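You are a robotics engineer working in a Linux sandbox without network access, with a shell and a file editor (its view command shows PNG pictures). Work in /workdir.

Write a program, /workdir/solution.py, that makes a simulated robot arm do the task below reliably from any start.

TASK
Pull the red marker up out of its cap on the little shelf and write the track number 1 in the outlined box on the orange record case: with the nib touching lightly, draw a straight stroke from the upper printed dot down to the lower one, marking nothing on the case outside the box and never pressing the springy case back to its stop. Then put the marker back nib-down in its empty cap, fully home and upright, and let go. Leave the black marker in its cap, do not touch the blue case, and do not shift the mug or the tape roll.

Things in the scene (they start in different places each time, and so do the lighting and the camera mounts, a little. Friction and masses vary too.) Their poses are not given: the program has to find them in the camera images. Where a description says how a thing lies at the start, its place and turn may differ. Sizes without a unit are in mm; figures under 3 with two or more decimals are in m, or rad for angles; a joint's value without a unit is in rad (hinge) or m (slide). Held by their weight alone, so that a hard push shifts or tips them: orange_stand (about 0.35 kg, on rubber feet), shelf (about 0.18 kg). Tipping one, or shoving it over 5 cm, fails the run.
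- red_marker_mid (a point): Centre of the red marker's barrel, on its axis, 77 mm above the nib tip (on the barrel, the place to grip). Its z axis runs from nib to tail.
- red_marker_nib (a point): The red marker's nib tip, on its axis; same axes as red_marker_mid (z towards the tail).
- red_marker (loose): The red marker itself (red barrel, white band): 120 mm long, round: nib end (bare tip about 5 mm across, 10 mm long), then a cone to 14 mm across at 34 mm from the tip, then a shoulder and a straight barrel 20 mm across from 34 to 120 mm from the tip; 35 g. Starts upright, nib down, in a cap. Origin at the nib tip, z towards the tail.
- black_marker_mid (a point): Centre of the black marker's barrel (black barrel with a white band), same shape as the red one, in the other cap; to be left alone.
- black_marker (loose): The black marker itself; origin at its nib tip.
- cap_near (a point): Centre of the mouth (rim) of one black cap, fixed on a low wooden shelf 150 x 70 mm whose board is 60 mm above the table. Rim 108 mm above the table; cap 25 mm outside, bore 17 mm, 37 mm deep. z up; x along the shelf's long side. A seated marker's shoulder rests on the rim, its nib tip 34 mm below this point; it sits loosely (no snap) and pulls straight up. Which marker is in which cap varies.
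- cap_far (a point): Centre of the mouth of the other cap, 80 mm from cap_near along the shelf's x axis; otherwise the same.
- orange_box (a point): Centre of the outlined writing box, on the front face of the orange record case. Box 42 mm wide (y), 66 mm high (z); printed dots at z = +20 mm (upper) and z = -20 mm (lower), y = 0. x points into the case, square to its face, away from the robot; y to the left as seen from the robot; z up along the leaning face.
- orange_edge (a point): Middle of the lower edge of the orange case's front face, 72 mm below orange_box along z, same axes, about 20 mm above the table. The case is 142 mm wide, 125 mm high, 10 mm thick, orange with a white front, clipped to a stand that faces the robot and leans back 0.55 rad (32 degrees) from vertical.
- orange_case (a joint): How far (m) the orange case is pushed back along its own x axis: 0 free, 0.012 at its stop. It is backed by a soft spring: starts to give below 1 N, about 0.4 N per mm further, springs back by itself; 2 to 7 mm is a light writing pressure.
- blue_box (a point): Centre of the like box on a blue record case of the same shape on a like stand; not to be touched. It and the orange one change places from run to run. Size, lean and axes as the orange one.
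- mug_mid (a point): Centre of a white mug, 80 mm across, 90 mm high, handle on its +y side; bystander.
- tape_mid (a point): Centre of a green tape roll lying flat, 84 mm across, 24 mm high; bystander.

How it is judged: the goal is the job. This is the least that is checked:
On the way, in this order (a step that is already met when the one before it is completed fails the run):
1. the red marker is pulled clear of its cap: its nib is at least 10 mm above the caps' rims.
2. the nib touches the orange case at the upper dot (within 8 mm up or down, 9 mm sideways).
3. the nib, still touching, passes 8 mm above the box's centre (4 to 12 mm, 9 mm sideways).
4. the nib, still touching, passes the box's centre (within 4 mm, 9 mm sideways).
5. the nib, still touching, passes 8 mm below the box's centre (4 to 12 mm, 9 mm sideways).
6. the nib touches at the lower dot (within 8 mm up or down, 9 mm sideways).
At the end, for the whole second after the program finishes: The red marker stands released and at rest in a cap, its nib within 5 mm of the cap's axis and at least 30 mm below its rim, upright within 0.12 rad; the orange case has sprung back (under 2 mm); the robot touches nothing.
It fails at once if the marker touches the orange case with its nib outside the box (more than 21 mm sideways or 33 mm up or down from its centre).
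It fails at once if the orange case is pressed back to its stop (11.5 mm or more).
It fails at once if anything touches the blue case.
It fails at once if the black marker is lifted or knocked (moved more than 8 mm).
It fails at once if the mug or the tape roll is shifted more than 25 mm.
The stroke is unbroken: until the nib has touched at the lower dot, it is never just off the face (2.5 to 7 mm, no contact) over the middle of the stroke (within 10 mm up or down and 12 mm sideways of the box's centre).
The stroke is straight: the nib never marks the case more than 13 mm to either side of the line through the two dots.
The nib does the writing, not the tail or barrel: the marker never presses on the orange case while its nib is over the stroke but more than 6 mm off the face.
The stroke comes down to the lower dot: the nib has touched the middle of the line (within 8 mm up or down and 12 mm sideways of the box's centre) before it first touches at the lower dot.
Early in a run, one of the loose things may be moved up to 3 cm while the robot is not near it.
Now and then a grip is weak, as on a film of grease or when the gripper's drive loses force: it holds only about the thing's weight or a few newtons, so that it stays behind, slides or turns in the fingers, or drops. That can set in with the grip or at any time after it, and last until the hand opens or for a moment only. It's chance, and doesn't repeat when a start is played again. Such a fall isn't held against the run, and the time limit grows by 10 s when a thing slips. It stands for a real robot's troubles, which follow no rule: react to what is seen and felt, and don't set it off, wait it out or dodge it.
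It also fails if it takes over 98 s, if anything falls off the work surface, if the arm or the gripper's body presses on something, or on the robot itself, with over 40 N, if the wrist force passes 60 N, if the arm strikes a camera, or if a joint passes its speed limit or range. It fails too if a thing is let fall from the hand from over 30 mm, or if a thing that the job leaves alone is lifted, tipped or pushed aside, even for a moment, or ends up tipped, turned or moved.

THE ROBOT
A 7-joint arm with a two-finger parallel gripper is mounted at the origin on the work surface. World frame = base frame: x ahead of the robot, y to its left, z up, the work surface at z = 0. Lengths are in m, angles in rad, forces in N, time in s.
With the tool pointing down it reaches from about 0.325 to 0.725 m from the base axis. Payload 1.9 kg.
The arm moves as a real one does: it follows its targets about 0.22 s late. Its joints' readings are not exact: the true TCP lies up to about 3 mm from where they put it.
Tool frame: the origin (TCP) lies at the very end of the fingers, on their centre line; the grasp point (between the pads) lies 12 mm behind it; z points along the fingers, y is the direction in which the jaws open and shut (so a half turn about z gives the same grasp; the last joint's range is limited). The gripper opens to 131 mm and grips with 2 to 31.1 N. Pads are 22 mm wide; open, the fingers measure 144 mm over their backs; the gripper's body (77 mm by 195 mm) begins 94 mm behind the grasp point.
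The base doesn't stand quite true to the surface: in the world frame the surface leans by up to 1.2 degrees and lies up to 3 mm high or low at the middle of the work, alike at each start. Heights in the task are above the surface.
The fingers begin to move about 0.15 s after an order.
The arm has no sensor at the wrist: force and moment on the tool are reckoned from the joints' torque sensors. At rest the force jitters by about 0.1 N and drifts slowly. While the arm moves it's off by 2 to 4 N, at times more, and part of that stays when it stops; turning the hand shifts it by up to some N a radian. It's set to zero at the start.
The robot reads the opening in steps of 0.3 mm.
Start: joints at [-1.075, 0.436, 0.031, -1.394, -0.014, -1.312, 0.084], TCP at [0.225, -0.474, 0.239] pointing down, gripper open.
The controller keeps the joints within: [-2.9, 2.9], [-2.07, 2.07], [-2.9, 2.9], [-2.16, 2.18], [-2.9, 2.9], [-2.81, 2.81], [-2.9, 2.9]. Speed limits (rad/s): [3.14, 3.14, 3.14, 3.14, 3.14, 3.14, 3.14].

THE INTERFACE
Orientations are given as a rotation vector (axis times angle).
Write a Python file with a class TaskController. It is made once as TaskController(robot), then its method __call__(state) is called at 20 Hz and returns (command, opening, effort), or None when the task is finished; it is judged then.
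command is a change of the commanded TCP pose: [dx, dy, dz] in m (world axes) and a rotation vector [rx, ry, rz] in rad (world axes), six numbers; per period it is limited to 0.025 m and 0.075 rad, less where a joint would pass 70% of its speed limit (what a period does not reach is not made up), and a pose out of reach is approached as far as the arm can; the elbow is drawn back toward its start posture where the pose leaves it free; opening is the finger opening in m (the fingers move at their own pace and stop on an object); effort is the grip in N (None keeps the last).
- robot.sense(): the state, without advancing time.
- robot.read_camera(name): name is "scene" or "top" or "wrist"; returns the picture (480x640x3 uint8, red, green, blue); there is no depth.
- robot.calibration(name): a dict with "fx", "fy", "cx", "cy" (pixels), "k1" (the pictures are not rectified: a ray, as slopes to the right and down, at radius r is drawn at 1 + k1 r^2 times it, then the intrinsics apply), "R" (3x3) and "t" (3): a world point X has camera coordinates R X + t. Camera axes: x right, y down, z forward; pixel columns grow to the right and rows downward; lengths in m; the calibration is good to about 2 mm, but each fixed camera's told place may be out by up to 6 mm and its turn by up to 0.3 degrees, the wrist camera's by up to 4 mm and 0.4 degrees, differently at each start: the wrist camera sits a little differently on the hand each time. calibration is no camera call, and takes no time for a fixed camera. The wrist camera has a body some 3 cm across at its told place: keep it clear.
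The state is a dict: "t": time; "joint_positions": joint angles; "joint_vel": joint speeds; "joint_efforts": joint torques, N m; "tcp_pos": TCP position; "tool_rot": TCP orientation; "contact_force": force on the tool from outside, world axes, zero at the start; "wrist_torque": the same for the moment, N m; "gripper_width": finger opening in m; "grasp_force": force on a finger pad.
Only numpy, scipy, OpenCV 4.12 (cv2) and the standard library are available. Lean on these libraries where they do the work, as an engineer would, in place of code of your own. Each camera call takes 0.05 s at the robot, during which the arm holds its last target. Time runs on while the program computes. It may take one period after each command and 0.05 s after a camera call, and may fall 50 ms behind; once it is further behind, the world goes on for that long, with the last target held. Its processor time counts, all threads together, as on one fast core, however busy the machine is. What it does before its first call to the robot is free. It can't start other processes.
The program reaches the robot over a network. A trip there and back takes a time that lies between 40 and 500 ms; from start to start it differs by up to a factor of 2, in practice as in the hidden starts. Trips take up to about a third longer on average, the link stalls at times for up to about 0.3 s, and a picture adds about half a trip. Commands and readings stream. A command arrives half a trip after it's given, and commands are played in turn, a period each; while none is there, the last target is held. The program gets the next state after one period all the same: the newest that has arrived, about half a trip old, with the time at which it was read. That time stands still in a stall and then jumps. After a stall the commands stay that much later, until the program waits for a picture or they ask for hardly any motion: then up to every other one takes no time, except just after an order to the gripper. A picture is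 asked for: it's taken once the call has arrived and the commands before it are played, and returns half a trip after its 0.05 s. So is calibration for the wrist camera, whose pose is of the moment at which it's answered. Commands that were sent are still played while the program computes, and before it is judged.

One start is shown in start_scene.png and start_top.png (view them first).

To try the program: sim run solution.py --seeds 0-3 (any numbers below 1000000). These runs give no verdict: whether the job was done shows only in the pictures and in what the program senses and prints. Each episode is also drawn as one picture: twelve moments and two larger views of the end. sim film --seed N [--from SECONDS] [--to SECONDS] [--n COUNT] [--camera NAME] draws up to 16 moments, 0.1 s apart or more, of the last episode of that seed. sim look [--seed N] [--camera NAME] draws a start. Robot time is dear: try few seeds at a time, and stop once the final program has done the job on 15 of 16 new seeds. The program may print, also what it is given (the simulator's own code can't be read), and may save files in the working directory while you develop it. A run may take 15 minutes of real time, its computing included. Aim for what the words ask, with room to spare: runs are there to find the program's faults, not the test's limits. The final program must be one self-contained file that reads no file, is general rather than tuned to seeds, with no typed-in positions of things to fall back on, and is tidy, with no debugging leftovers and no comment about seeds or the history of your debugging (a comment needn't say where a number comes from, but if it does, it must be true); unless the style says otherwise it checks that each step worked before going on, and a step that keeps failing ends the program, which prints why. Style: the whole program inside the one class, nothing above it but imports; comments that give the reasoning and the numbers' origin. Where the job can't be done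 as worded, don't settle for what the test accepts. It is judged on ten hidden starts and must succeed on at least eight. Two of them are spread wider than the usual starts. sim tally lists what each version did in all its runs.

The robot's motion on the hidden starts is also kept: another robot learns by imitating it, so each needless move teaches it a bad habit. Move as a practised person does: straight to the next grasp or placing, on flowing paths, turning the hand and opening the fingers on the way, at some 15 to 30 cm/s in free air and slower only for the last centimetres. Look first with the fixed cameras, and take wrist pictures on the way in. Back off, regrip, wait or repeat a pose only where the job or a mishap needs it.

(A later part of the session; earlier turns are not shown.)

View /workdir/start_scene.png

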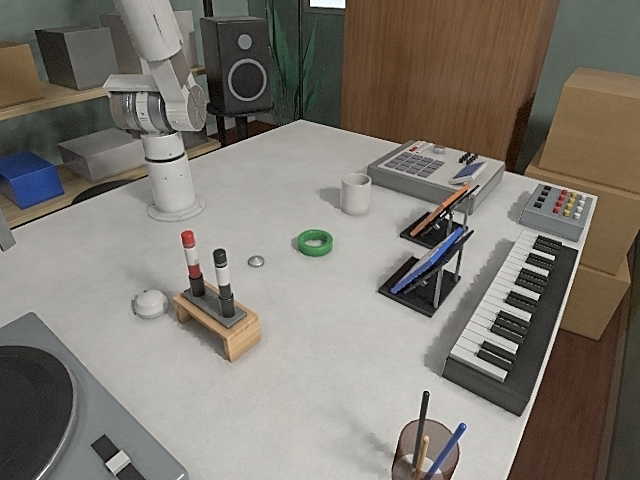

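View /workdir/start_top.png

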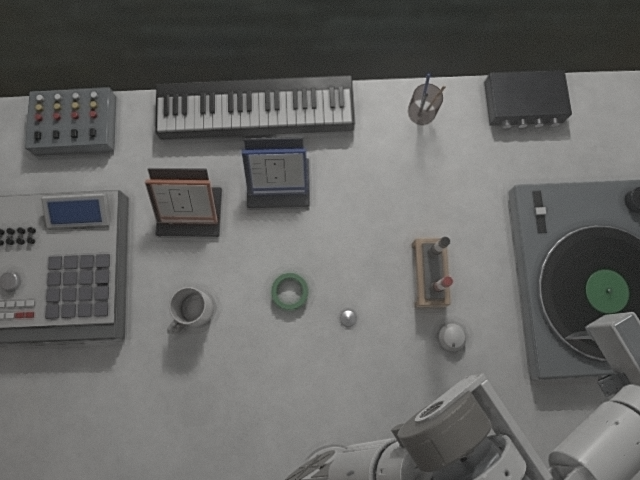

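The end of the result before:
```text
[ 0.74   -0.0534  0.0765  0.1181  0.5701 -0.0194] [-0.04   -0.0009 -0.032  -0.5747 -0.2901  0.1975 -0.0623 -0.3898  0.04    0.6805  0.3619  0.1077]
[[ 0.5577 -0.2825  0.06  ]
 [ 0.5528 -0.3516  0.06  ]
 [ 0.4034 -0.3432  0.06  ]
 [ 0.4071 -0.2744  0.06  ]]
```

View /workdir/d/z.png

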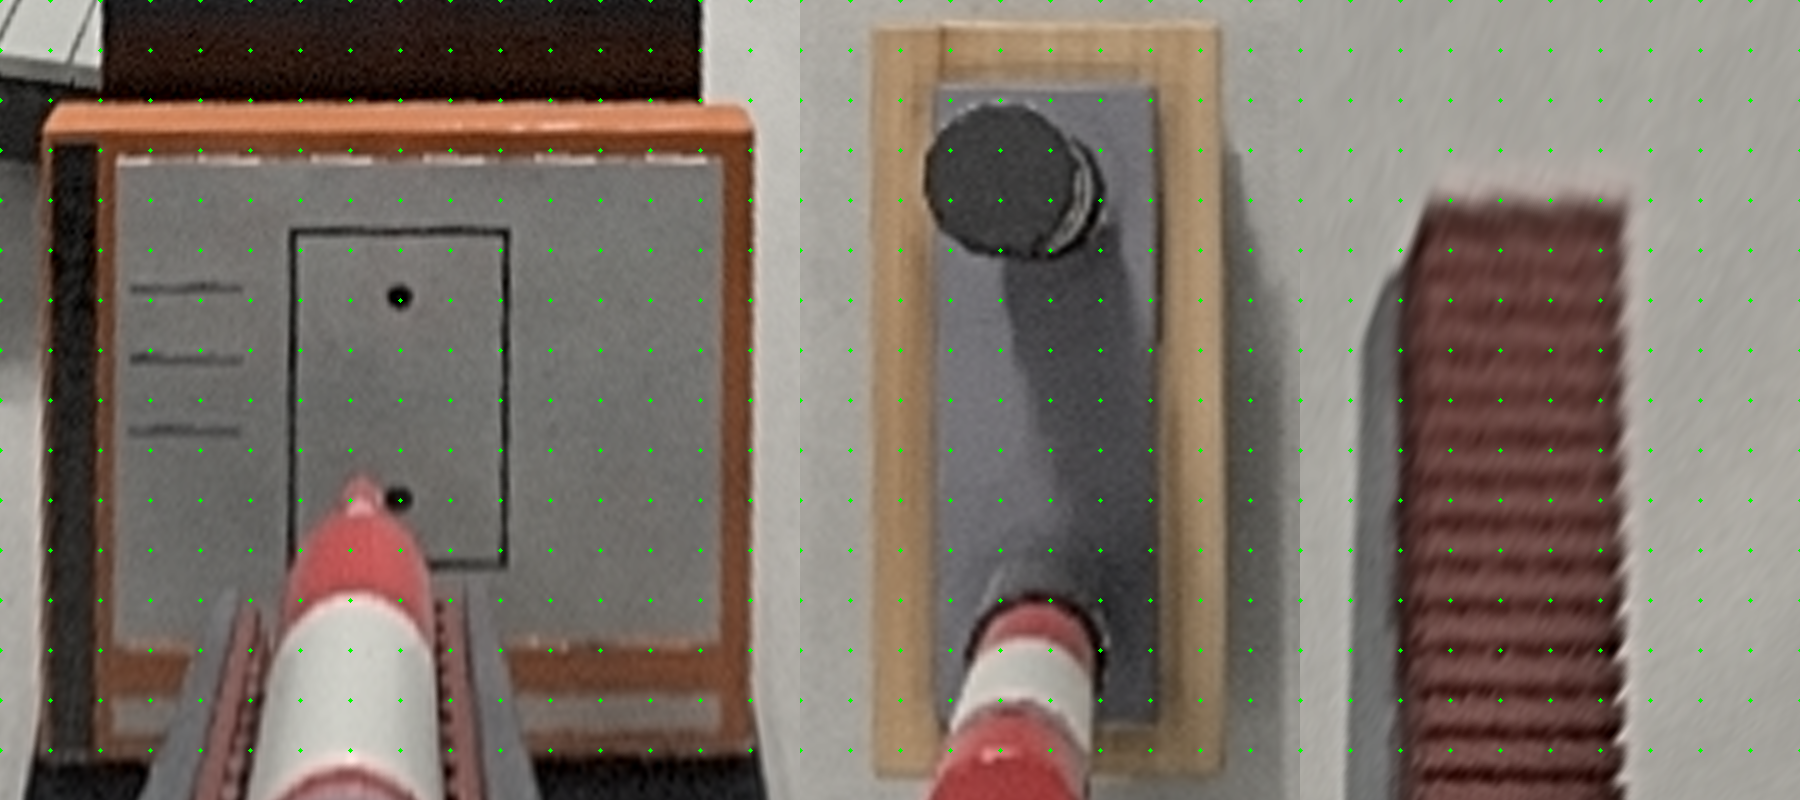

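```bash
cd /workdir; cat > solution.py <<'E'
import cv2
import numpy as np
from scipy.ndimage import gaussian_filter1d, map_coordinates
from scipy.optimize import least_squares
from scipy.spatial.transform import Rotation, Slerp


class TaskController:
    """Takes the red marker from its cap, writes a 1 on the orange case and puts it back.

    The force reading is off by as much as the writing force (2 to 4 N), so the job is done by
    sight. The fixed cameras say roughly where things are; wrist pictures on the way in fix them
    to about a millimetre by fitting their known outlines. Marker and target are measured in
    the same picture, so the arm's own error drops out, and the writing pressure is read off as
    the distance by which the case is seen to give.

    The job is one generator that yields a command per period. Lengths are in m.
    """

    class Failed(Exception):
        """The job cannot go on."""

    class Lost(Exception):
        """The marker is not between the fingers."""

    UP = np.array([0.0, 0.0, 1.0])

    # From the task's description.
    PERIOD = 0.05
    SHOULDER, MIDDLE, TAIL, RADIUS = 0.034, 0.077, 0.120, 0.010   # marker, from its nib
    BOARD_Z, RIM_Z, CAP_OFFSET = 0.060, 0.108, 0.040              # shelf
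    SEAT_Z = RIM_Z - SHOULDER                                     # nib of a seated marker
    LEAN, DOT = 0.55, 0.020                                       # case
    BOX_Z = 0.020 + 0.072 * np.cos(LEAN)

    # Measured in wrist pictures.
    BAND = (0.0580, 0.0940)                       # the marker's white band, from the nib
    LABEL = (0.0570, -0.0645, 0.0485, -0.0495)    # the case's white front: left, right, top, bottom
    PAD_LENGTH = 0.064

    # Fitted to the arm's joint and TCP readings. Upper arm and forearm add up to 0.779; the
    # limit stays 15 mm short of that so that the elbow never locks straight.
    ARM_SHOULDER = np.array([0.0, 0.0, 0.282])
    HAND_LENGTH, WRIST_REACH = 0.339, 0.764

    # Choices.
    STICK_OUT = 0.055     # nib beyond the fingertips: the pads then lie along most of the barrel
    GRIP = 20.0           # N; ample for writing, yet a jammed marker slides before the 60 N limit
    OPEN = 0.060          # 20 mm free on each side of the barrel
    PRESS = 0.0045        # middle of the 2 to 7 mm that count as light pressure
    CLEAR_Z = SEAT_Z + TAIL + 0.028               # above the markers, the tallest things on the way
    SPEED, CREEP, ACCELERATION, TURN_RATE = 0.28, 0.04, 0.7, 1.0
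    TRIES = 3

    def __init__(self, robot):
        self.robot = robot
        self.state = None
        self.pos = self.rot = None            # commanded TCP pose
        self.opening = self.OPEN
        self.mount = None                     # wrist camera's calibration in the tool frame
        self.home = None                      # start pose, where the arm hides none of the work
        self.shelf = self.case = None         # poses: x, y, z, yaw, pitch, roll
        self.seat = None                      # nib of the seated red marker, in the shelf's frame
        self.held = None                      # (nib, axis) of the marker in the tool frame
        self.written = False
        self.steps = self.job()

    def __call__(self, state):
        self.state = state
        try:
            return next(self.steps, None)
        except self.Failed as reason:
            print(f"Giving up: {reason}.")
            return None

    # ------------------------------------------------------------------ the job

    def job(self):
        """Every mishap is mended the same way: back into the cap, and take it afresh."""
        self.survey()
        yield from self.go_over_cap()
        at_cap = True
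        for _ in range(2 * self.TRIES):
            try:
                standing = (yield from self.look_at_cap()) if at_cap else None
                if standing is None:
                    way_out = yield from self.take_from_table()
                elif self.written and self.is_home(*standing):
                    print("Done: the 1 is written and the marker is back in its cap.")
                    return
                else:
                    way_out = yield from self.take_from_cap(*standing)
                    if not self.written:
                        way_out = yield from self.write(way_out)
                yield from self.put_back(way_out)
                at_cap = True
            except self.Lost:
                print("The marker has slipped out of the fingers.")
                self.held, self.opening = None, self.OPEN
                at_cap = np.linalg.norm((self.state["tcp_pos"] - self.seat_point())[:2]) < 0.04
                if at_cap:
                    yield from self.go_over_cap()
        raise self.Failed("still not finished after taking the marker six times")

    def survey(self):
        """Rough places from the fixed cameras; the wrist camera's true place from the fingers."""
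        self.adopt_reading()
        self.home = self.pos, self.rot
        top, scene = self.fixed_view("top"), self.fixed_view("scene")
        tail = self.find_marker_tail(top, scene)
        self.shelf, shelf_score = self.search_shelf(top, tail, 0.0, 0.008, np.pi)
        self.case, case_score = self.find_case(top, top["warm"])
        if shelf_score < 0.25 or case_score < 0.3:
            raise self.Failed("the shelf or the orange case is not to be seen from above")
        told = self.robot.calibration("wrist")
        self.mount = dict(told, R=told["R"] @ self.rot.as_matrix(), t=told["R"] @ self.pos + told["t"])
        self.calibrate_mount(self.prepare(self.robot.read_camera("wrist"), self.mount))

    def go_over_cap(self, via=()):
        """To just above the marker's tail, the jaws across the shelf."""
        over = np.r_[self.seat_point()[:2], self.CLEAR_Z]
        straight = np.linalg.norm(via[0] - self.pos) if via else 0.0
        yield from self.glide([*via, over], self.hand_over_shelf(), turn_after=straight)

    def look_at_cap(self):
        """The (nib, axis) of the marker standing in its cap, or None if the cap is empty."""
        view = yield from self.look_until(self.locate_shelf, "the shelf")
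        standing = self.locate_standing(view)
        if self.seat is None:
            if standing is None:
                raise self.Failed("the red marker is not in its cap")
            self.seat = self.axes(self.shelf).T @ (standing[0] - self.shelf[:3])
        return standing

    def is_home(self, nib, axis):
        """The task's own bounds: 5 mm off the cap's axis, 4 mm high, 0.12 rad of tilt."""
        off = nib - self.seat_point()
        return np.linalg.norm(off[:2]) < 0.005 and off[2] < 0.004 and axis[2] > np.cos(0.12)

    def take_from_cap(self, nib, axis):
        """Grips the barrel from above, in line with the fingers. Returns the way up and out."""
        rot = self.hand_over_shelf()
        grasp = nib + self.MIDDLE * axis - (self.MIDDLE - self.STICK_OUT) * self.UP
        above_tail = np.r_[grasp[:2], nib[2] + self.TAIL + 0.008]
        yield from self.glide([above_tail, grasp], rot, creep=0.005)
        yield from self.close_hand()
        self.held = np.array([0.0, 0.0, self.STICK_OUT]), np.array([0.0, 0.0, -1.0])
        return [np.r_[grasp[:2], self.carry_height(rot)]]

    def close_hand(self):
        """Closes on the barrel; a grip that stays far below the ordered force is taken again."""
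        yield from self.wait(0.2)   # the arm's lag
        for _ in range(self.TRIES):
            self.opening = 0.0
            yield from self.wait(2.5, lambda: self.state["gripper_width"] < 2 * self.RADIUS + 0.002)
            firm = yield from self.wait(0.6, lambda: self.state["grasp_force"] > 0.6 * self.GRIP)
            if self.state["gripper_width"] < self.RADIUS:
                raise self.Lost
            if firm:
                return
            print("The grip is weak: taking it again.")
            yield from self.open_hand(0.035)
        raise self.Failed("the gripper does not build up its force")

    def open_hand(self, width):
        self.held, self.opening = None, width
        if not (yield from self.wait(2.5, lambda: self.state["gripper_width"] > 0.028)):
            raise self.Failed("the fingers do not open")

    def write(self, via):
        """Draws the stroke, unless the grip proves unfit for it. Returns the way out."""
        # The look is taken 60 mm off the face, where even a marker that has slid to the very
        # fingertips on the way does not reach it.
        rot = self.writing_hand()
        hover = self.tcp_for(self.on_case(-0.045, self.DOT), rot) - rot.apply([0, 0, 0.02])
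        yield from self.glide([*via, np.r_[hover[:2], via[-1][2]], hover], rot, turn_after=0.09)
        yield from self.look_until(self.locate_case, "the orange case")
        if self.fit_to_write() and (yield from self.touch_upper_dot(rot)):
            yield from self.glide([self.pos - 2 * self.DOT * self.axes(self.case)[:, 2]], speed=self.CREEP)
            give = yield from self.look_at_give()
            _, side, height = self.nib_on_case()
            self.written = give > 0.001 and np.hypot(side, height + self.DOT) < 0.006
        if not self.written:
            print("No sound stroke with this grip: the marker goes back for a new one.")
        off_face = self.pos - 0.04 * self.axes(self.case)[:, 0]
        rise = np.r_[off_face[:2], self.carry_height(self.hand_over_shelf())]
        return [off_face, rise] if self.nib_on_case()[0] > -0.02 else [rise]

    def writing_hand(self):
        """Leans the marker toward the face, as far as the arm can without straightening its wrist.

        That is 0.3 rad for a near case and 0.55 for a far one: 49 to 63 degrees to the face.
        """
        tilt = np.interp(np.linalg.norm(self.case[:2]), [0.55, 0.72], [0.3, 0.55])
        return self.hand(self.case[3], tilt)

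    def fit_to_write(self):
        """A marker that has shifted a little will do, since its place in the hand is measured."""
        nib, axis = self.held
        return (abs(nib[2] - self.STICK_OUT) < 0.025 and abs(axis[0]) < 0.25
                and self.state["grasp_force"] > 5.0)

    def touch_upper_dot(self, rot):
        """Sets the nib on the dot, square to the face, and trims the pressure by the case's give."""
        before, inward = self.held[0], self.axes(self.case)[:, 0]
        touch = self.tcp_for(self.on_case(self.PRESS - 0.001, self.DOT), rot)   # the tip's edge leads by 1 mm
        yield from self.glide([touch - 0.025 * inward, touch], rot, creep=0.010)
        for _ in range(self.TRIES):
            give = yield from self.look_at_give()
            if np.linalg.norm(self.held[0] - before) > 0.003 or not self.fit_to_write():
                return False
            if abs(give - self.PRESS) < 0.0018:
                return True
            yield from self.glide([self.pos + min(self.PRESS - give, self.PRESS) * inward], speed=self.CREEP)
        return False

    def put_back(self, via):
        """Lowers the marker into its cap, however it sits in the hand, and rises off it."""
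        for _ in range(self.TRIES):
            rot = yield from self.aim_at_cap(via)
            # It is let go 0.5 mm short of home, so that the arm does not lean on the shelf.
            seated = self.tcp_for(self.seat_point() + 0.0005 * self.UP, rot)
            mouth = seated + (self.SHOULDER + 0.008) * self.UP
            rest = self.state["contact_force"][2]

            def blocked():   # twice what the moving arm misreads
                return self.state["contact_force"][2] - rest > 8.0

            yield from self.glide([mouth, seated], rot, speed=0.07, creep=0.012, stop=blocked)
            yield from self.wait(1.5, lambda: blocked() or self.has_arrived())
            if not blocked() or self.state["tcp_pos"][2] - seated[2] < 0.004:
                yield from self.open_hand(self.OPEN)
                back = -rot.apply(self.UP)
                yield from self.go_over_cap([seated + 0.06 * back + 0.04 * self.UP] if back[2] < 0.95 else [])
                return
            print("The nib has caught on the cap: aiming again.")
            via = []
        raise self.Failed("the marker does not go into its cap")

    def aim_at_cap(self, via):
        """Brings the nib 25 mm above the rim and looks. Returns the turn that holds it upright."""
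        rot = self.upright_hand()
        for _ in range(self.TRIES):
            hover = self.tcp_for(self.seat_point() + (self.SHOULDER + 0.025) * self.UP, rot)
            if via:
                yield from self.glide([*via, np.r_[hover[:2], self.carry_height(rot)], hover], rot,
                                      turn_after=0.6 * np.linalg.norm(via[0] - self.pos), turn_before=0.05)
            else:
                yield from self.glide([hover], rot)
            yield from self.look_until(self.locate_shelf, "the shelf")
            via, rot = [], self.upright_hand()
            if (rot * self.rot.inv()).magnitude() < 0.12:   # small enough to put right on the way down
                return rot
        raise self.Failed("the marker keeps turning in the fingers")

    def upright_hand(self):
        """The hand's turn that holds the marker upright over the cap."""
        nib, axis = self.held
        tilt = np.arctan2(axis[0], -axis[2])
        if abs(tilt) < 0.3:
            return self.hand_over_shelf(tilt)
        # A steeply tilted hand needs room beside the cap: of the headings that have it, take
        # the one nearest to the present turn.
        options = [self.hand(yaw, tilt) for yaw in np.radians(np.arange(0, 360, 10))]
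        standing = np.vstack([self.shelf_points(), self.stand_points(self.case)])
        for rot in sorted(options, key=lambda r: (r * self.rot.inv()).magnitude()):
            low, high = (self.tcp_for(np.r_[self.seat_point()[:2], z], rot) for z in (self.SEAT_Z, self.CLEAR_Z))
            if self.is_easy(low, rot) and self.is_easy(high, rot) and self.room(low, rot, standing) > 0.015:
                return rot
        raise self.Failed("there is no room to bring the marker to its cap as it is held")

    def take_from_table(self):
        """Picks up a marker that has fallen. Returns the way up."""
        top, (nib, axis) = yield from self.find_fallen()
        middle = nib + self.MIDDLE * axis
        over = np.r_[middle[:2], 0.17]   # fingertips above the cases' stands
        if np.linalg.norm(over[:2] - self.shelf[:2]) < 0.15:
            over[2] = self.CLEAR_Z
        level = max(self.pos[2], self.CLEAR_Z)
        yield from self.glide([np.r_[over[:2], level], over], self.hand_along(middle, axis, 0.0))
        lying = self.locate_lying((yield from self.look()))
        if lying is None:
            raise self.Lost
        nib, axis = lying
        grasp, rot = self.plan_table_grasp(nib, axis, self.obstacles(top))
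        self.opening = 0.04
        yield from self.glide([grasp + 0.07 * self.UP, grasp], rot, turn_before=0.05, creep=0.015)
        yield from self.close_hand()
        self.held = rot.inv().apply(nib - grasp), rot.inv().apply(axis)
        return [np.r_[grasp[:2], self.CLEAR_Z + self.MIDDLE]]

    def find_fallen(self):
        """Looks with the fixed cameras; only if the arm hides the marker does it move aside."""
        if self.pos[2] < self.CLEAR_Z - 0.01:
            back = self.pos - self.rot.apply([0, 0, 0.03])
            yield from self.glide([back, np.r_[back[:2], max(back[2], self.CLEAR_Z)]])
        for aside in (False, True):
            if aside:
                yield from self.glide([np.r_[self.pos[:2], self.home[0][2]], self.home[0]], self.home[1])
            yield from self.wait(2.0, self.has_arrived)
            top = self.fixed_view("top")
            lying = self.locate_lying(top) or self.locate_lying(self.fixed_view("scene"))
            if lying:
                return top, lying
        raise self.Failed("the fallen marker is not to be seen lying on the table")

    def plan_table_grasp(self, nib, axis, obstacles):
        """The more the fingers lean toward the nib here, the less the hand must tilt at the cap."""
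        for lean in (0.65, 0.45, 0.25, 0.0):
            for along in (self.MIDDLE, self.MIDDLE + 0.015):
                point = nib + along * axis
                rot = self.hand_along(point, axis, lean)
                # The lower corner of the 22 mm wide pads ends 3 mm above the table.
                depth = (self.RADIUS - 0.003 - 0.011 * np.sin(lean)) / np.cos(lean)
                grasp = point + rot.apply([0, 0, depth])
                if self.is_easy(grasp, rot) and self.room(grasp, rot, obstacles) > 0.006:
                    return grasp, rot
        raise self.Failed("the fallen marker lies where the hand cannot take it safely")

    # ------------------------------------------------------------------ geometry

    @staticmethod
    def axes(pose):
        return Rotation.from_euler("ZYX", pose[3:]).as_matrix()

    def place(self, pose, points):
        return np.asarray(points) @ self.axes(pose).T + pose[:3]

    @staticmethod
    def grid(*values):
        return np.stack(np.meshgrid(*values), -1).reshape(-1, len(values))

    @staticmethod
    def hand(yaw, tilt):
        """Fingers down and swung by tilt toward the heading yaw, which is the camera's side."""
        return Rotation.from_euler("ZYX", [yaw, -tilt, np.pi])

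    def hand_over_shelf(self, tilt=0.0):
        return self.hand((self.shelf[3] + np.pi / 2) % np.pi - np.pi / 2, tilt)

    def hand_along(self, point, axis, lean):
        """Jaws across a lying marker, the camera facing away from the base as at the start."""
        sign = 1.0 if axis[:2] @ point[:2] > 0 else -1.0
        return self.hand(np.arctan2(sign * axis[1], sign * axis[0]), -sign * lean)

    def seat_point(self):
        nominal = [0.0, 0.0, self.SEAT_Z - self.BOARD_Z]
        return self.place(self.shelf, nominal if self.seat is None else self.seat)

    def on_case(self, depth, height):
        return self.place(self.case, [depth, 0.0, height])

    def nib_on_case(self):
        return self.axes(self.case).T @ (self.pos + self.rot.apply(self.held[0]) - self.case[:3])

    def tcp_for(self, nib, rot):
        return nib - rot.apply(self.held[0])

    def carry_height(self, rot):
        """15 mm is added for the corners, which the path cuts."""
        return self.CLEAR_Z + 0.015 - rot.apply(self.held[0])[2]

    def wrist(self, pos, rot):
        """The wrist's centre, from the arm's shoulder."""
        return pos - rot.apply([0, 0, self.HAND_LENGTH]) - self.ARM_SHOULDER

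    def within_reach(self, pos, rot):
        """Far out and high up, the hand leans outward just enough for the wrist to stay in reach."""
        for _ in range(6):
            excess = np.linalg.norm(self.wrist(pos, rot)) - self.WRIST_REACH
            if excess <= 0:
                break
            hinge = np.cross(pos, self.UP) / np.linalg.norm(pos[:2])
            rot = Rotation.from_rotvec(hinge * excess / self.HAND_LENGTH) * rot
        return rot

    def is_easy(self, pos, rot):
        """Elbow and last joint are well within range (the elbow folds up at a distance of 0.37)."""
        wrist = self.wrist(pos, rot)
        jaws = rot.apply([0, -1, 0])
        twist = np.angle(complex(jaws[1], -jaws[0]) / complex(*wrist[:2]))
        return 0.39 < np.linalg.norm(wrist) < self.WRIST_REACH and np.hypot(*wrist[:2]) > 0.25 and abs(twist) < 2.1

    def room(self, pos, rot, points):
        """Least distance from the points to boxes round the fingers, body, camera and wrist."""
        centres = np.array([[0, 0, -0.053], [0, 0, -0.146], [0.078, 0, -0.178], [0, 0, -0.28]])
        halves = np.array([[0.012, 0.028, 0.053], [0.039, 0.098, 0.04], [0.02, 0.025, 0.02], [0.05, 0.05, 0.1]])
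        outside = np.abs(rot.inv().apply(points - pos)[:, None] - centres) - halves
        return np.linalg.norm(np.maximum(outside, 0), axis=-1).min()

    def shelf_points(self):
        board = self.grid(np.linspace(-0.035, 0.115, 16), np.linspace(-0.035, 0.035, 8), [-0.05, -0.025, 0])
        black = self.grid([0.07, 0.08, 0.09], [-0.01, 0, 0.01], np.linspace(0, 0.134, 14))
        return self.place(self.shelf, np.vstack([board, black]))

    def stand_points(self, case):
        """A case with the back plate and foot of its stand, their sizes estimated from pictures."""
        across = np.linspace(-0.075, 0.075, 16)
        plates = self.place(case, self.grid([0, 0.03], across, np.linspace(-0.07, 0.07, 15)))
        foot = self.grid(np.linspace(-0.06, 0.06, 13), across, [0.01])
        return np.vstack([plates, self.place(np.r_[case[:2], 0, case[3], 0, 0], foot)])

    def obstacles(self, top):
        """Points on the shelf, both cases and the tape roll."""
        hue, saturation, _ = cv2.split(top["hsv"])
        blue, _ = self.find_case(top, ((abs(hue - 112.0) < 12) & (saturation > 70)).astype(np.float32))
        green = np.argwhere((abs(hue - 65.0) < 20) & (saturation > 70))[::4, ::-1]
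        return np.vstack([self.shelf_points(), self.stand_points(self.case), self.stand_points(blue),
                          self.at_height(top, green, 0.024)])

    # ------------------------------------------------------------------ motion

    def adopt_reading(self):
        """Commands are changes, so reckoning them from the resting arm's reading removes any offset."""
        self.pos = np.array(self.state["tcp_pos"])
        self.rot = Rotation.from_rotvec(self.state["tool_rot"])

    def command(self, pos, rot):
        if self.held is not None and self.state["gripper_width"] < self.RADIUS:
            raise self.Lost
        change = np.r_[pos - self.pos, (rot * self.rot.inv()).as_rotvec()]
        self.pos, self.rot = pos, rot
        return change, self.opening, self.GRIP

    def wait(self, seconds, until=lambda: False):
        """Holds the pose; tells whether the condition came true in time."""
        for _ in range(round(seconds / self.PERIOD)):
            if until():
                return True
            yield self.command(self.pos, self.rot)
        return until()

    def has_arrived(self):
        """Target and reading differ by up to 4 mm at rest, so stillness is the finer test."""
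        return (np.linalg.norm(self.state["tcp_pos"] - self.pos) < self.slack
                and (Rotation.from_rotvec(self.state["tool_rot"]) * self.rot.inv()).magnitude() < 0.02)

    def glide(self, points, rot=None, speed=SPEED, creep=0.0, turn_after=0.0, turn_before=0.0,
              stop=lambda: False):
        """One flowing move past the points, turning the hand on the way.

        The last `creep` of the path is slow; the turn spares its first `turn_after` and its
        last `turn_before`.
        """
        path, run = self.rounded(np.array([self.pos, *points]))
        rot = self.rot if rot is None else rot
        turn = Slerp([0, 1], Rotation.concatenate([self.rot, rot]))
        first, last = min(turn_after, 0.4 * run[-1]), max(run[-1] - turn_before, 0.45 * run[-1])
        share = np.sin(np.pi / 2 * np.clip((run - first) / (last - first), 0, 1)) ** 2
        turn_per_metre = (rot * self.rot.inv()).magnitude() * np.gradient(share, run)
        limit = np.minimum(np.where(run > run[-1] - creep, self.CREEP, speed),
                           self.TURN_RATE / np.maximum(turn_per_metre, 1e-6))
        limit[[0, -1]] = 0
        # The fastest pace from which every limit along the path can be met by braking.
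        pace = np.sqrt((limit ** 2 + 2 * self.ACCELERATION * np.abs(run - run[:, None])).min(axis=1))
        times = np.r_[0, np.cumsum(2 * np.diff(run) / (pace[1:] + pace[:-1]))]
        for t in np.linspace(0, times[-1], int(times[-1] / self.PERIOD) + 2)[1:]:
            if stop():
                return
            pos = np.array([np.interp(t, times, column) for column in path.T])
            yield self.command(pos, self.within_reach(pos, turn(np.interp(t, times, share))))

    @staticmethod
    def rounded(corners):
        """Even samples, and their distances, along a polyline with its corners cut by up to 70 mm."""
        u = np.linspace(0, 1, 20)[:, None]
        pieces = [corners[0]]
        for before, corner, after in zip(corners, corners[1:], corners[2:]):
            a, b = (corner + (end - corner) * min(0.5, 0.07 / (np.linalg.norm(end - corner) + 1e-9))
                    for end in (before, after))
            pieces.append((1 - u) ** 2 * a + 2 * u * (1 - u) * corner + u ** 2 * b)
        path = np.vstack([*pieces, corners[-1]])
        run = np.r_[0, np.cumsum(np.linalg.norm(np.diff(path, axis=0), axis=1) + 1e-7)]
        even = np.linspace(0, run[-1], 250)
        return np.column_stack([np.interp(even, run, column) for column in path.T]), even

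    # ------------------------------------------------------------------ pictures

    @staticmethod
    def prepare(image, calibration):
        """A view: the calibration, colour masks for searching and colour channels for edges.

        The hues (OpenCV's scale) are from the pictures: marker 1, orange case 9, wood 13 to 17.
        """
        hsv = cv2.cvtColor(cv2.GaussianBlur(image, (3, 3), 0), cv2.COLOR_RGB2HSV)
        hue, saturation, value = cv2.split(hsv)
        red = ((hue <= 4) | (hue >= 172)) & (saturation > 75) & (value > 50)
        warm = (hue >= 5) & (hue <= 22) & (saturation > 48) & (value > 40)
        pale = (saturation < 60) & (value > 80)
        red, warm, pale = (cv2.GaussianBlur(m.astype(np.float32), (5, 5), 0.9) for m in (red, warm, pale))
        r, g, b = cv2.split(image.astype(np.float32))
        return dict(calibration, hsv=hsv, red=red, warm=warm, pale=pale, redness=r - g, warmth=r - b, light=g)

    def fixed_view(self, name):
        return self.prepare(self.robot.read_camera(name), self.robot.calibration(name))

    def look(self):
        """A wrist view in the world frame. It also brings the marker's place in the hand up to date."""
        yield from self.wait(2.0, self.has_arrived)
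        image = self.robot.read_camera("wrist")
        self.state = self.robot.sense()
        if np.linalg.norm(self.state["tcp_pos"] - self.pos) > 0.02:
            raise self.Failed("the arm does not get where it is sent")
        self.adopt_reading()
        self.slack = 0.0012
        view = self.prepare(image, self.mount)
        if self.held is not None:
            self.locate_held(view)
            view["hidden"] = self.hidden_by_hand(view)
        turn = self.mount["R"] @ self.rot.as_matrix().T
        return dict(view, R=turn, t=self.mount["t"] - turn @ self.pos)

    slack = 0.0045

    def look_until(self, locate, what):
        for _ in range(self.TRIES):
            view = yield from self.look()
            if locate(view):
                return view
        raise self.Failed(f"the wrist camera cannot make out {what}")

    def look_at_give(self):
        """How far the orange case stands pushed back from where it was found free."""
        for _ in range(self.TRIES):
            view = yield from self.look()
            shift, found = self.fit(view, lambda x: self.case_edges(np.r_[self.place(self.case, x), self.case[3:]]),
                                    [self.PRESS, 0, 0], [0.01, 0.002, 0.0005], (7, 3, 2))
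            if found > 0.5:
                return shift[0]
        raise self.Failed("the wrist camera cannot make out the orange case under the nib")

    def hidden_by_hand(self, view):
        """Mask of the held marker and the fingers, whose edges must not be taken for a target's."""
        nib, axis = self.held
        cube = self.grid([-1, 1], [-1, 1], [-1, 1])
        marker = np.vstack([nib + along * axis + size * cube
                            for along, size in ((0, 0.005), (self.SHOULDER, 0.013), (self.TAIL, 0.013))])
        mask = np.zeros(view["light"].shape, np.uint8)
        for solid in (marker, self.grid([-0.015, 0.015], [-0.024, 0.024], [0, -0.1])):
            cv2.fillConvexPoly(mask, cv2.convexHull(self.project(view, solid).astype(np.int32)), 1)
        return mask

    @staticmethod
    def eye(view):
        return -view["R"].T @ view["t"]

    @staticmethod
    def project(view, points):
        local = points @ view["R"].T + view["t"]
        x, y = local[..., 0] / local[..., 2], local[..., 1] / local[..., 2]
        bend = 1 + view["k1"] * (x * x + y * y)
        return np.stack([x * bend * view["fx"] + view["cx"], y * bend * view["fy"] + view["cy"]], -1)

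    def at_height(self, view, pixels, z):
        """Where the rays through the pixels reach the height z."""
        if len(pixels) == 0:
            return np.zeros((0, 3))
        matrix = np.array([[view["fx"], 0, view["cx"]], [0, view["fy"], view["cy"]], [0, 0, 1]])
        slopes = cv2.undistortPoints(np.array(pixels, float)[:, None], matrix, np.array([view["k1"], 0, 0, 0]))
        rays = np.c_[slopes[:, 0], np.ones(len(slopes))] @ view["R"]
        eye = self.eye(view)
        return eye + rays * (z - eye[2]) / rays[:, 2:]

    @staticmethod
    def sample(image, pixels):
        return map_coordinates(image, [pixels[..., 1], pixels[..., 0]], np.float32, order=1, mode="nearest")

    @staticmethod
    def blobs(mask, least, most):
        """Middles of the mask's patches of that many pixels."""
        stats = cv2.connectedComponentsWithStats(mask.astype(np.uint8))[2][1:]
        stats = stats[(stats[:, 4] >= least) & (stats[:, 4] <= most)]
        return stats[:, :2] + (stats[:, 2:4] - 1) / 2

    # ------------------------------------------------------------------ rough search by colour

    def find_marker_tail(self, top, scene):
        """Of the red spots seen from above, the one that the scene camera sees at a tail's height."""
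        spots = self.at_height(top, self.blobs(top["red"] > 0.5, 25, 400), self.SEAT_Z + self.TAIL - 0.008)
        spots = spots[np.hypot(spots[:, 0], spots[:, 1]) < 0.8]
        to_red = cv2.distanceTransform((scene["red"] < 0.5).astype(np.uint8), cv2.DIST_L2, 3)
        # Its lower barrel, 65 mm further down, is red too, unless the black marker hides it.
        miss = sum(weight * self.sample(to_red, self.project(scene, spots - drop * self.UP))
                   for drop, weight in ((0.0, 1.0), (0.065, 0.3)))
        if len(spots) == 0 or miss.min() > 20:
            raise self.Failed("no red marker is to be seen standing")
        return spots[miss.argmin()]

    def search(self, view, mask, coloured, plain, pose, span, turn):
        """The place and heading near pose that put the coloured points on the mask and the plain off it."""
        points = np.vstack([coloured, plain])
        weights = np.r_[np.full(len(coloured), 1 / len(coloured)), np.full(len(plain), -1 / len(plain))]
        for step, swing in ((0.005, 0.1), (0.0015, 0.025)):
            line = step * np.arange(-np.ceil(span / step), np.ceil(span / step) + 1)
            shifts = self.grid(line, line, [0])
            yaws = swing * np.arange(-np.ceil(turn / swing), np.ceil(turn / swing) + 1)
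            turned = (self.place(pose + [0, 0, 0, yaw, 0, 0], points) for yaw in yaws)
            scores = np.array([self.sample(mask, self.project(view, p + shifts[:, None])) @ weights for p in turned])
            i, j = np.unravel_index(scores.argmax(), scores.shape)
            pose, span, turn = pose + np.r_[shifts[j], yaws[i], 0, 0], step, swing
        return pose, scores.max()

    def search_shelf(self, view, near, yaw, span, turn):
        """The wooden margin of the board. The shelf's frame: under the red cap, x toward the black."""
        def ring(half_x, half_y):
            return np.vstack([self.grid(np.linspace(-0.06, 0.06, 7), [-half_y, half_y], [0]),
                              self.grid([-half_x, half_x], [-0.028, -0.015, 0.015, 0.028], [0])]) + [self.CAP_OFFSET, 0, 0]

        pose = np.r_[near[:2], self.BOARD_Z, yaw, 0, 0]
        plate = self.grid(np.linspace(0.0, 0.08, 4), [-0.015, 0.015], [0])
        return self.search(view, view["warm"], ring(0.070, 0.029), np.vstack([ring(0.082, 0.042), plate]),
                           pose, span, turn)

    def search_case(self, view, mask, near, yaw, span, turn):
        """The coloured margin above, below and right of the white front (on the left it is dark)."""
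        across, upward = np.linspace(-0.06, 0.055, 7), np.linspace(-0.04, 0.04, 7)
        margin = np.vstack([self.grid([0], across, [0.052, -0.054]), self.grid([0], [-0.068], upward)])
        plain = np.vstack([self.grid([0], across, [0.041, -0.042]), self.grid([0], [-0.059, 0.05], upward[::2])])
        return self.search(view, mask, margin, plain, np.r_[near[:2], self.BOX_Z, yaw, self.LEAN, 0], span, turn)

    def find_case(self, top, mask):
        """The best case-shaped patch of the mask, facing the robot to within 0.9 rad."""
        patches = self.blobs(cv2.dilate(mask, np.ones((3, 3))) > 0.5, 150, 4000)
        found = [self.search_case(top, mask, spot, 0.0, 0.03, 0.9)
                 for spot in self.at_height(top, patches, self.BOX_Z) if np.hypot(*spot[:2]) < 0.9]
        if not found:
            raise self.Failed("a record case is not to be seen from above")
        return max(found, key=lambda result: result[1])

    def marker_score(self, view, nibs, axes):
        """How well each pose shows red, white, red along the barrel and no red past the tail (1 at best)."""
        sight = self.eye(view) - nibs
        facing = sight - axes * (sight * axes).sum(-1, keepdims=True)
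        facing *= self.RADIUS / np.linalg.norm(facing, axis=-1, keepdims=True)

        def mean(mask, *spots):   # spots: distance from the nib, and side (1 facing us, -1 away)
            return np.mean([self.sample(view[mask], self.project(view, nibs + along * axes + side * facing))
                            for along, side in spots], axis=0)

        low, high = self.BAND
        parts = [mean("red", (0.039, 1), (0.046, 1), (low - 0.004, 1)),
                 mean("pale", (low + 0.005, 1), (self.MIDDLE, 1), (high - 0.005, 1)),
                 mean("red", (0.106, 1), (0.114, 1), (0.117, 0), (0.117, -0.7)),
                 1 - mean("red", (0.125, -1.1), (0.128, -1.3))]
        return (np.min(parts, axis=0) + np.mean(parts, axis=0)) / 2

    # ------------------------------------------------------------------ fine fit to edges

    def fit(self, view, model, guess, spread, reaches):
        """Fits model(x), a list of (channel, points, tangents, inward), to the picture's edges.

        Each round looks `reach` pixels to either side of the projected outline for the steepest
        rise toward the inside (channel "line": for the middle of a dark line). x is drawn toward
        the guess with the given spread. Returns x and the share of the outline found within a pixel.
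        """
        guess, spread = np.array(guess, float), np.array(spread, float)
        x = guess
        for reach in reaches:
            parts = [self.find_edges(view, reach, *part) for part in model(x)]
            targets, normals, seen, strong = (np.concatenate(column) for column in zip(*parts))

            def misses(y):
                pixels = self.project(view, np.vstack([part[1] for part in model(y)]))
                return ((pixels - targets) * normals).sum(1)[seen & strong]

            def cost(y):   # edges are good to about 0.5 pixel; wilder ones count little (Cauchy)
                miss = misses(y) / 0.5
                return np.r_[np.sign(miss) * np.sqrt(np.log1p(miss ** 2)), (y - guess) / spread]

            x = least_squares(cost, x, x_scale=spread, ftol=1e-3, max_nfev=12).x
        return x, (np.abs(misses(x)) < 1).sum() / max(seen.sum(), 1)

    def find_edges(self, view, reach, channel, points, tangents, inward):
        pixels = self.project(view, points)
        normals = (self.project(view, points + 1e-4 * tangents) - pixels)[:, ::-1] * [1, -1]
        normals /= np.linalg.norm(normals, axis=1, keepdims=True)
        normals[((self.project(view, points + 1e-4 * inward) - pixels) * normals).sum(1) < 0] *= -1
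        offsets = np.arange(-reach - 2, reach + 2.01, 0.125)
        probes = pixels[:, None] + offsets[:, None] * normals[:, None]
        image, order = (view["light"], 2) if channel == "line" else (view[channel], 1)
        response = gaussian_filter1d(self.sample(image, probes), 5, order=order) / 0.125 ** order
        response[:, np.abs(offsets) > reach] = 0
        best = offsets[response.argmax(1)]
        seen = np.all((pixels > reach) & (pixels < np.array(image.shape[::-1]) - reach), axis=1)
        if "hidden" in view:
            seen &= self.sample(view["hidden"], pixels) == 0
        strong = (response.max(1) > 4) & (np.abs(best) < reach)   # grey levels per pixel
        return pixels + best[:, None] * normals, normals, seen, strong

    @staticmethod
    def outline(corners, count):
        """(points, tangents, inward) along a closed polygon's sides, short of its corners."""
        sides = np.roll(corners, -1, axis=0) - corners
        points = (corners[:, None] + np.linspace(0.08, 0.92, count)[:, None] * sides[:, None]).reshape(-1, 3)
        return points, np.repeat(sides, count, axis=0), corners.mean(0) - points

    def calibrate_mount(self, view):
        """The dark pads are at known places in the tool frame: shift the camera until they fit."""
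        half = self.state["gripper_width"] / 2

        def pads(shift):
            for y in (-half, half):
                corners = np.array([[0.011, y, 0], [-0.011, y, 0], [-0.011, y, -self.PAD_LENGTH],
                                    [0.011, y, -self.PAD_LENGTH]])
                # The fourth side, toward the camera, runs on into the pad's flank and shows no edge.
                points, tangents, inward = (a[:45] for a in self.outline(corners + shift, 15))
                yield "light", points, tangents, -inward

        shift, found = self.fit(view, pads, [0, 0, 0], [0.004] * 3, (12, 6, 2))
        if found < 0.4:
            raise self.Failed("the wrist camera cannot make out the fingers")
        self.mount["t"] = self.mount["t"] + self.mount["R"] @ shift

    def locate_shelf(self, view):
        """Searches 40 mm round the last known place, as the shelf may have been moved by 30."""
        board = np.array([[1, 1, 0], [-1, 1, 0], [-1, -1, 0], [1, -1, 0]]) * [0.075, 0.035, 0] + [self.CAP_OFFSET, 0, 0]
        rough, _ = self.search_shelf(view, self.shelf, self.shelf[3], 0.04, 0.3)
        pose, found = self.fit(view, lambda x: [("warmth", *self.outline(self.place(np.r_[x, 0, 0], board), 25))],
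                               rough[:4], [0.01, 0.01, 0.005, 0.1], (6, 3, 2))
        if found > 0.4:
            self.shelf = np.r_[pose, 0, 0]
        return found > 0.4

    def case_edges(self, pose):
        """The printed box and the border of the white front."""
        def frame(left, right, top, bottom):
            corners = [[0, left, top], [0, right, top], [0, right, bottom], [0, left, bottom]]
            return self.outline(self.place(pose, corners), 30)

        points, tangents, inward = frame(*self.LABEL)
        return [("line", *frame(0.021, -0.021, 0.033, -0.033)), ("warmth", points, tangents, -inward)]

    def locate_case(self, view):
        """Height, lean and roll may differ from the description by what the surface does: 1.2 degrees."""
        rough, _ = self.search_case(view, view["warm"], self.case, self.case[3], 0.045, 0.3)
        pose, found = self.fit(view, self.case_edges, rough, [0.01, 0.01, 0.006, 0.1, 0.015, 0.015], (6, 3, 2))
        if found > 0.55:
            self.case = pose
        return found > 0.55

    def marker_edges(self, view, nib, axis):
        """The visible rims of shoulder, band and tail, and the sides of the red barrel."""
        sight = self.eye(view) - nib
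        facing = sight - axis * (sight @ axis)
        distance = np.linalg.norm(facing)
        facing /= distance
        side = np.cross(axis, facing)

        def rim(along, angles, radius=self.RADIUS):
            cos, sin = np.cos(angles)[:, None], np.sin(angles)[:, None]
            return nib + along * axis + radius * (cos * facing + sin * side), cos * side - sin * facing

        front = np.linspace(-1.1, 1.1, 19)
        # Seen from behind, the tail's outline is the far half of its rim, which is bevelled.
        tail = rim(self.TAIL - 0.0007, np.linspace(-1.5, 1.5, 31) + np.pi * (sight @ axis > self.TAIL), 0.0098)
        parts = [("redness", *rim(self.SHOULDER, front), axis),
                 ("light", *rim(self.BAND[0], front), axis),
                 ("light", *rim(self.BAND[1], front), -axis),
                 ("redness", *tail, nib + (self.TAIL - 0.005) * axis - tail[0])]
        graze = min(self.RADIUS / distance, 0.9)
        along = np.r_[np.linspace(0.037, 0.055, 6), np.linspace(0.104, 0.117, 6)][:, None]
        for sign in (-1, 1):
            outward = graze * facing + sign * np.sqrt(1 - graze ** 2) * side
            parts.append(("redness", nib + along * axis + self.RADIUS * outward, axis, -outward))
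        return parts

    def locate_marker(self, view, pose_of, options, spread):
        """The best of the options by colour, then fitted to edges: (nib, axis), or None."""
        scores = self.marker_score(view, *pose_of(options))
        if len(scores) == 0 or scores.max() < 0.6:
            return None
        x, found = self.fit(view, lambda y: self.marker_edges(view, *pose_of(y)), options[scores.argmax()],
                            spread, (5, 3, 2))
        return pose_of(x) if found > 0.4 else None

    def locate_standing(self, view):
        def pose_of(x):   # the nib's place and the axis' two slopes
            axis = np.concatenate([x[..., 3:], np.ones_like(x[..., :1])], -1)
            return x[..., :3], axis / np.linalg.norm(axis, axis=-1, keepdims=True)

        line = [0, -0.002, 0.002, -0.004, 0.004]
        options = self.grid(line, line, [0], [0], [0]) + np.r_[self.seat_point(), 0, 0]
        return self.locate_marker(view, pose_of, options, [0.004, 0.004, 0.001, 0.01, 0.01])

    def locate_held(self, view):
        """Between flat pads the marker can only slide and turn in the tool's x-z plane."""
        def pose_of(x):   # the barrel's middle and the axis' angle
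            axis = np.stack([np.sin(x[..., 3]), np.zeros_like(x[..., 3]), -np.cos(x[..., 3])], -1)
            return x[..., :3] - self.MIDDLE * axis, axis

        if self.state["gripper_width"] < self.RADIUS:
            raise self.Lost
        nib, axis = self.held
        last = np.r_[(nib + self.MIDDLE * axis) * [1, 0, 1], np.arctan2(axis[0], -axis[2])]
        slips = self.grid(np.arange(-0.02, 0.021, 0.002), [0], np.arange(-0.04, 0.061, 0.004), np.arange(-0.9, 0.91, 0.06))
        for options in (last[None], last + slips):
            found = self.locate_marker(view, pose_of, options, [0.005, 0.001, 0.01, 0.1])
            if found:
                self.held = found
                return
        print("The marker cannot be made out in the hand: going by its last known place.")

    def locate_lying(self, view):
        """Tries every heading about each red patch, taking it for either red part of the barrel."""
        def pose_of(x):   # the barrel's middle, the heading and the slope
            axis = np.stack([np.cos(x[..., 3]), np.sin(x[..., 3]), x[..., 4]], -1)
            axis /= np.linalg.norm(axis, axis=-1, keepdims=True)
            return x[..., :3] - self.MIDDLE * axis, axis

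        spots = self.at_height(view, self.blobs(view["red"] > 0.5, 20, 3000), self.RADIUS)
        yaw, along = self.grid(np.radians(np.arange(0, 360, 4)), [0.028, 0.031, 0.034, -0.030, -0.033, -0.036]).T
        ring = np.c_[along * np.cos(yaw), along * np.sin(yaw), 0 * yaw, yaw, 0 * yaw]
        options = [np.r_[spot, 0, 0] + ring for spot in spots if 0.2 < np.hypot(*spot[:2]) < 0.9]
        return self.locate_marker(view, pose_of, np.reshape(options, (-1, 5)), [0.005, 0.005, 0.003, 0.1, 0.02])
E
cat > off.py <<'E'
import pickle,cv2,numpy as np,time
from solution import *
np.set_printoptions(precision=4,suppress=True,linewidth=160,legacy='1.25')
class T(TaskController):
    out=[];verbose=True
    def fit(s,view,model,g,sp,re):
        t=time.time();x,f=super().fit(view,model,g,sp,re);t=time.time()-t
        o=[];P=[]
        for part in model(x):
            tg,n,seen,st=s.find_edges(view,3,*part);px=s.project(view,part[1]);m=((tg-px)*n).sum(1);ok=seen&st
            k={45:3,100:4,120:4}.get(len(m),1)
            o.append([round(float(np.median(a[b])),2) if b.any() else None for a,b in zip(np.split(m,k),np.split(ok,k))]);P.append((px,tg[ok]))
        if s.verbose: print('  ',x,'%.2f %dms'%(f,t*1e3),o)
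        px=np.vstack([p[0] for p in P]);c=(px.min(0)+px.max(0))/2;k=400/(np.ptp(px,axis=0).max()+24)
        im=cv2.warpAffine(cv2.cvtColor(view['hsv'],cv2.COLOR_HSV2BGR),np.c_[np.eye(2)*k,200-c*k],(400,400),flags=cv2.INTER_CUBIC)
        for q,col in((px,(0,255,0)),(np.vstack([p[1] for p in P]),(255,0,0))):
            for p in q: cv2.circle(im,tuple(int(round(v)) for v in(p-c)*k+200),1,col,-1)
        s.out.append(im);return x,f
    def setup(s,im,told,st):
        s.state=st;s.adopt_reading();s.mount=dict(told,R=told["R"]@s.rot.as_matrix(),t=told["R"]@s.pos+told["t"]);s.calibrate_mount(s.prepare(im,s.mount))
    def view(s,im,st):
        class R: read_camera=lambda n:im; sense=lambda:st
        s.robot=R;s.state=st;s.adopt_reading();return run(s.look())
def run(g):
    try:
        while 1: next(g)
    except StopIteration as e: return e.value
def sheet(o,n=5):
    o=o+[o[0]*0]*(-len(o)%n);cv2.imwrite('d/z.png',np.vstack([np.hstack(o[i:i+n]) for i in range(0,len(o),n)]))
if __name__=='__main__':
  for i in range(8):
    d=pickle.load(open(f'd/s{i}.pkl','rb'));s=T(None);s.setup(*d['wrist'],d['st'])
    t=time.time();top,sc=s.prepare(*d['top']),s.prepare(*d['scene']);print(s.search_shelf(top,s.find_marker_tail(top,sc),0,.008,np.pi),s.find_case(top,top['warm']),round(time.time()-t,2))
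  del T.out[2:]
  for k in(443,615):
    P,L,(m,a,c,yaw)=pickle.load(open(f'd/e{k}.pkl','rb'));s=T(None);s.setup(*P[0][1:]);s.shelf=np.r_[m[:2],.06,a+np.pi*(k==615),0,0];s.case=np.r_[c,yaw,.55,0]
    for tag,im,_,st in P[1:]:
        if tag[-1]=='s':continue
        print(tag)
        if tag=='grip': s.held=np.array([0,0,.065]),np.array([0,0,-1.])
        v=s.view(im,st)
        if tag in('pre','at','lift','high','back'): s.locate_shelf(v)
        if tag in('pre','at'): s.locate_standing(v)
        if tag in('far','h50','h22','h22l'): s.locate_case(v)
  sheet(T.out[:20])
E
python3 off.py
```

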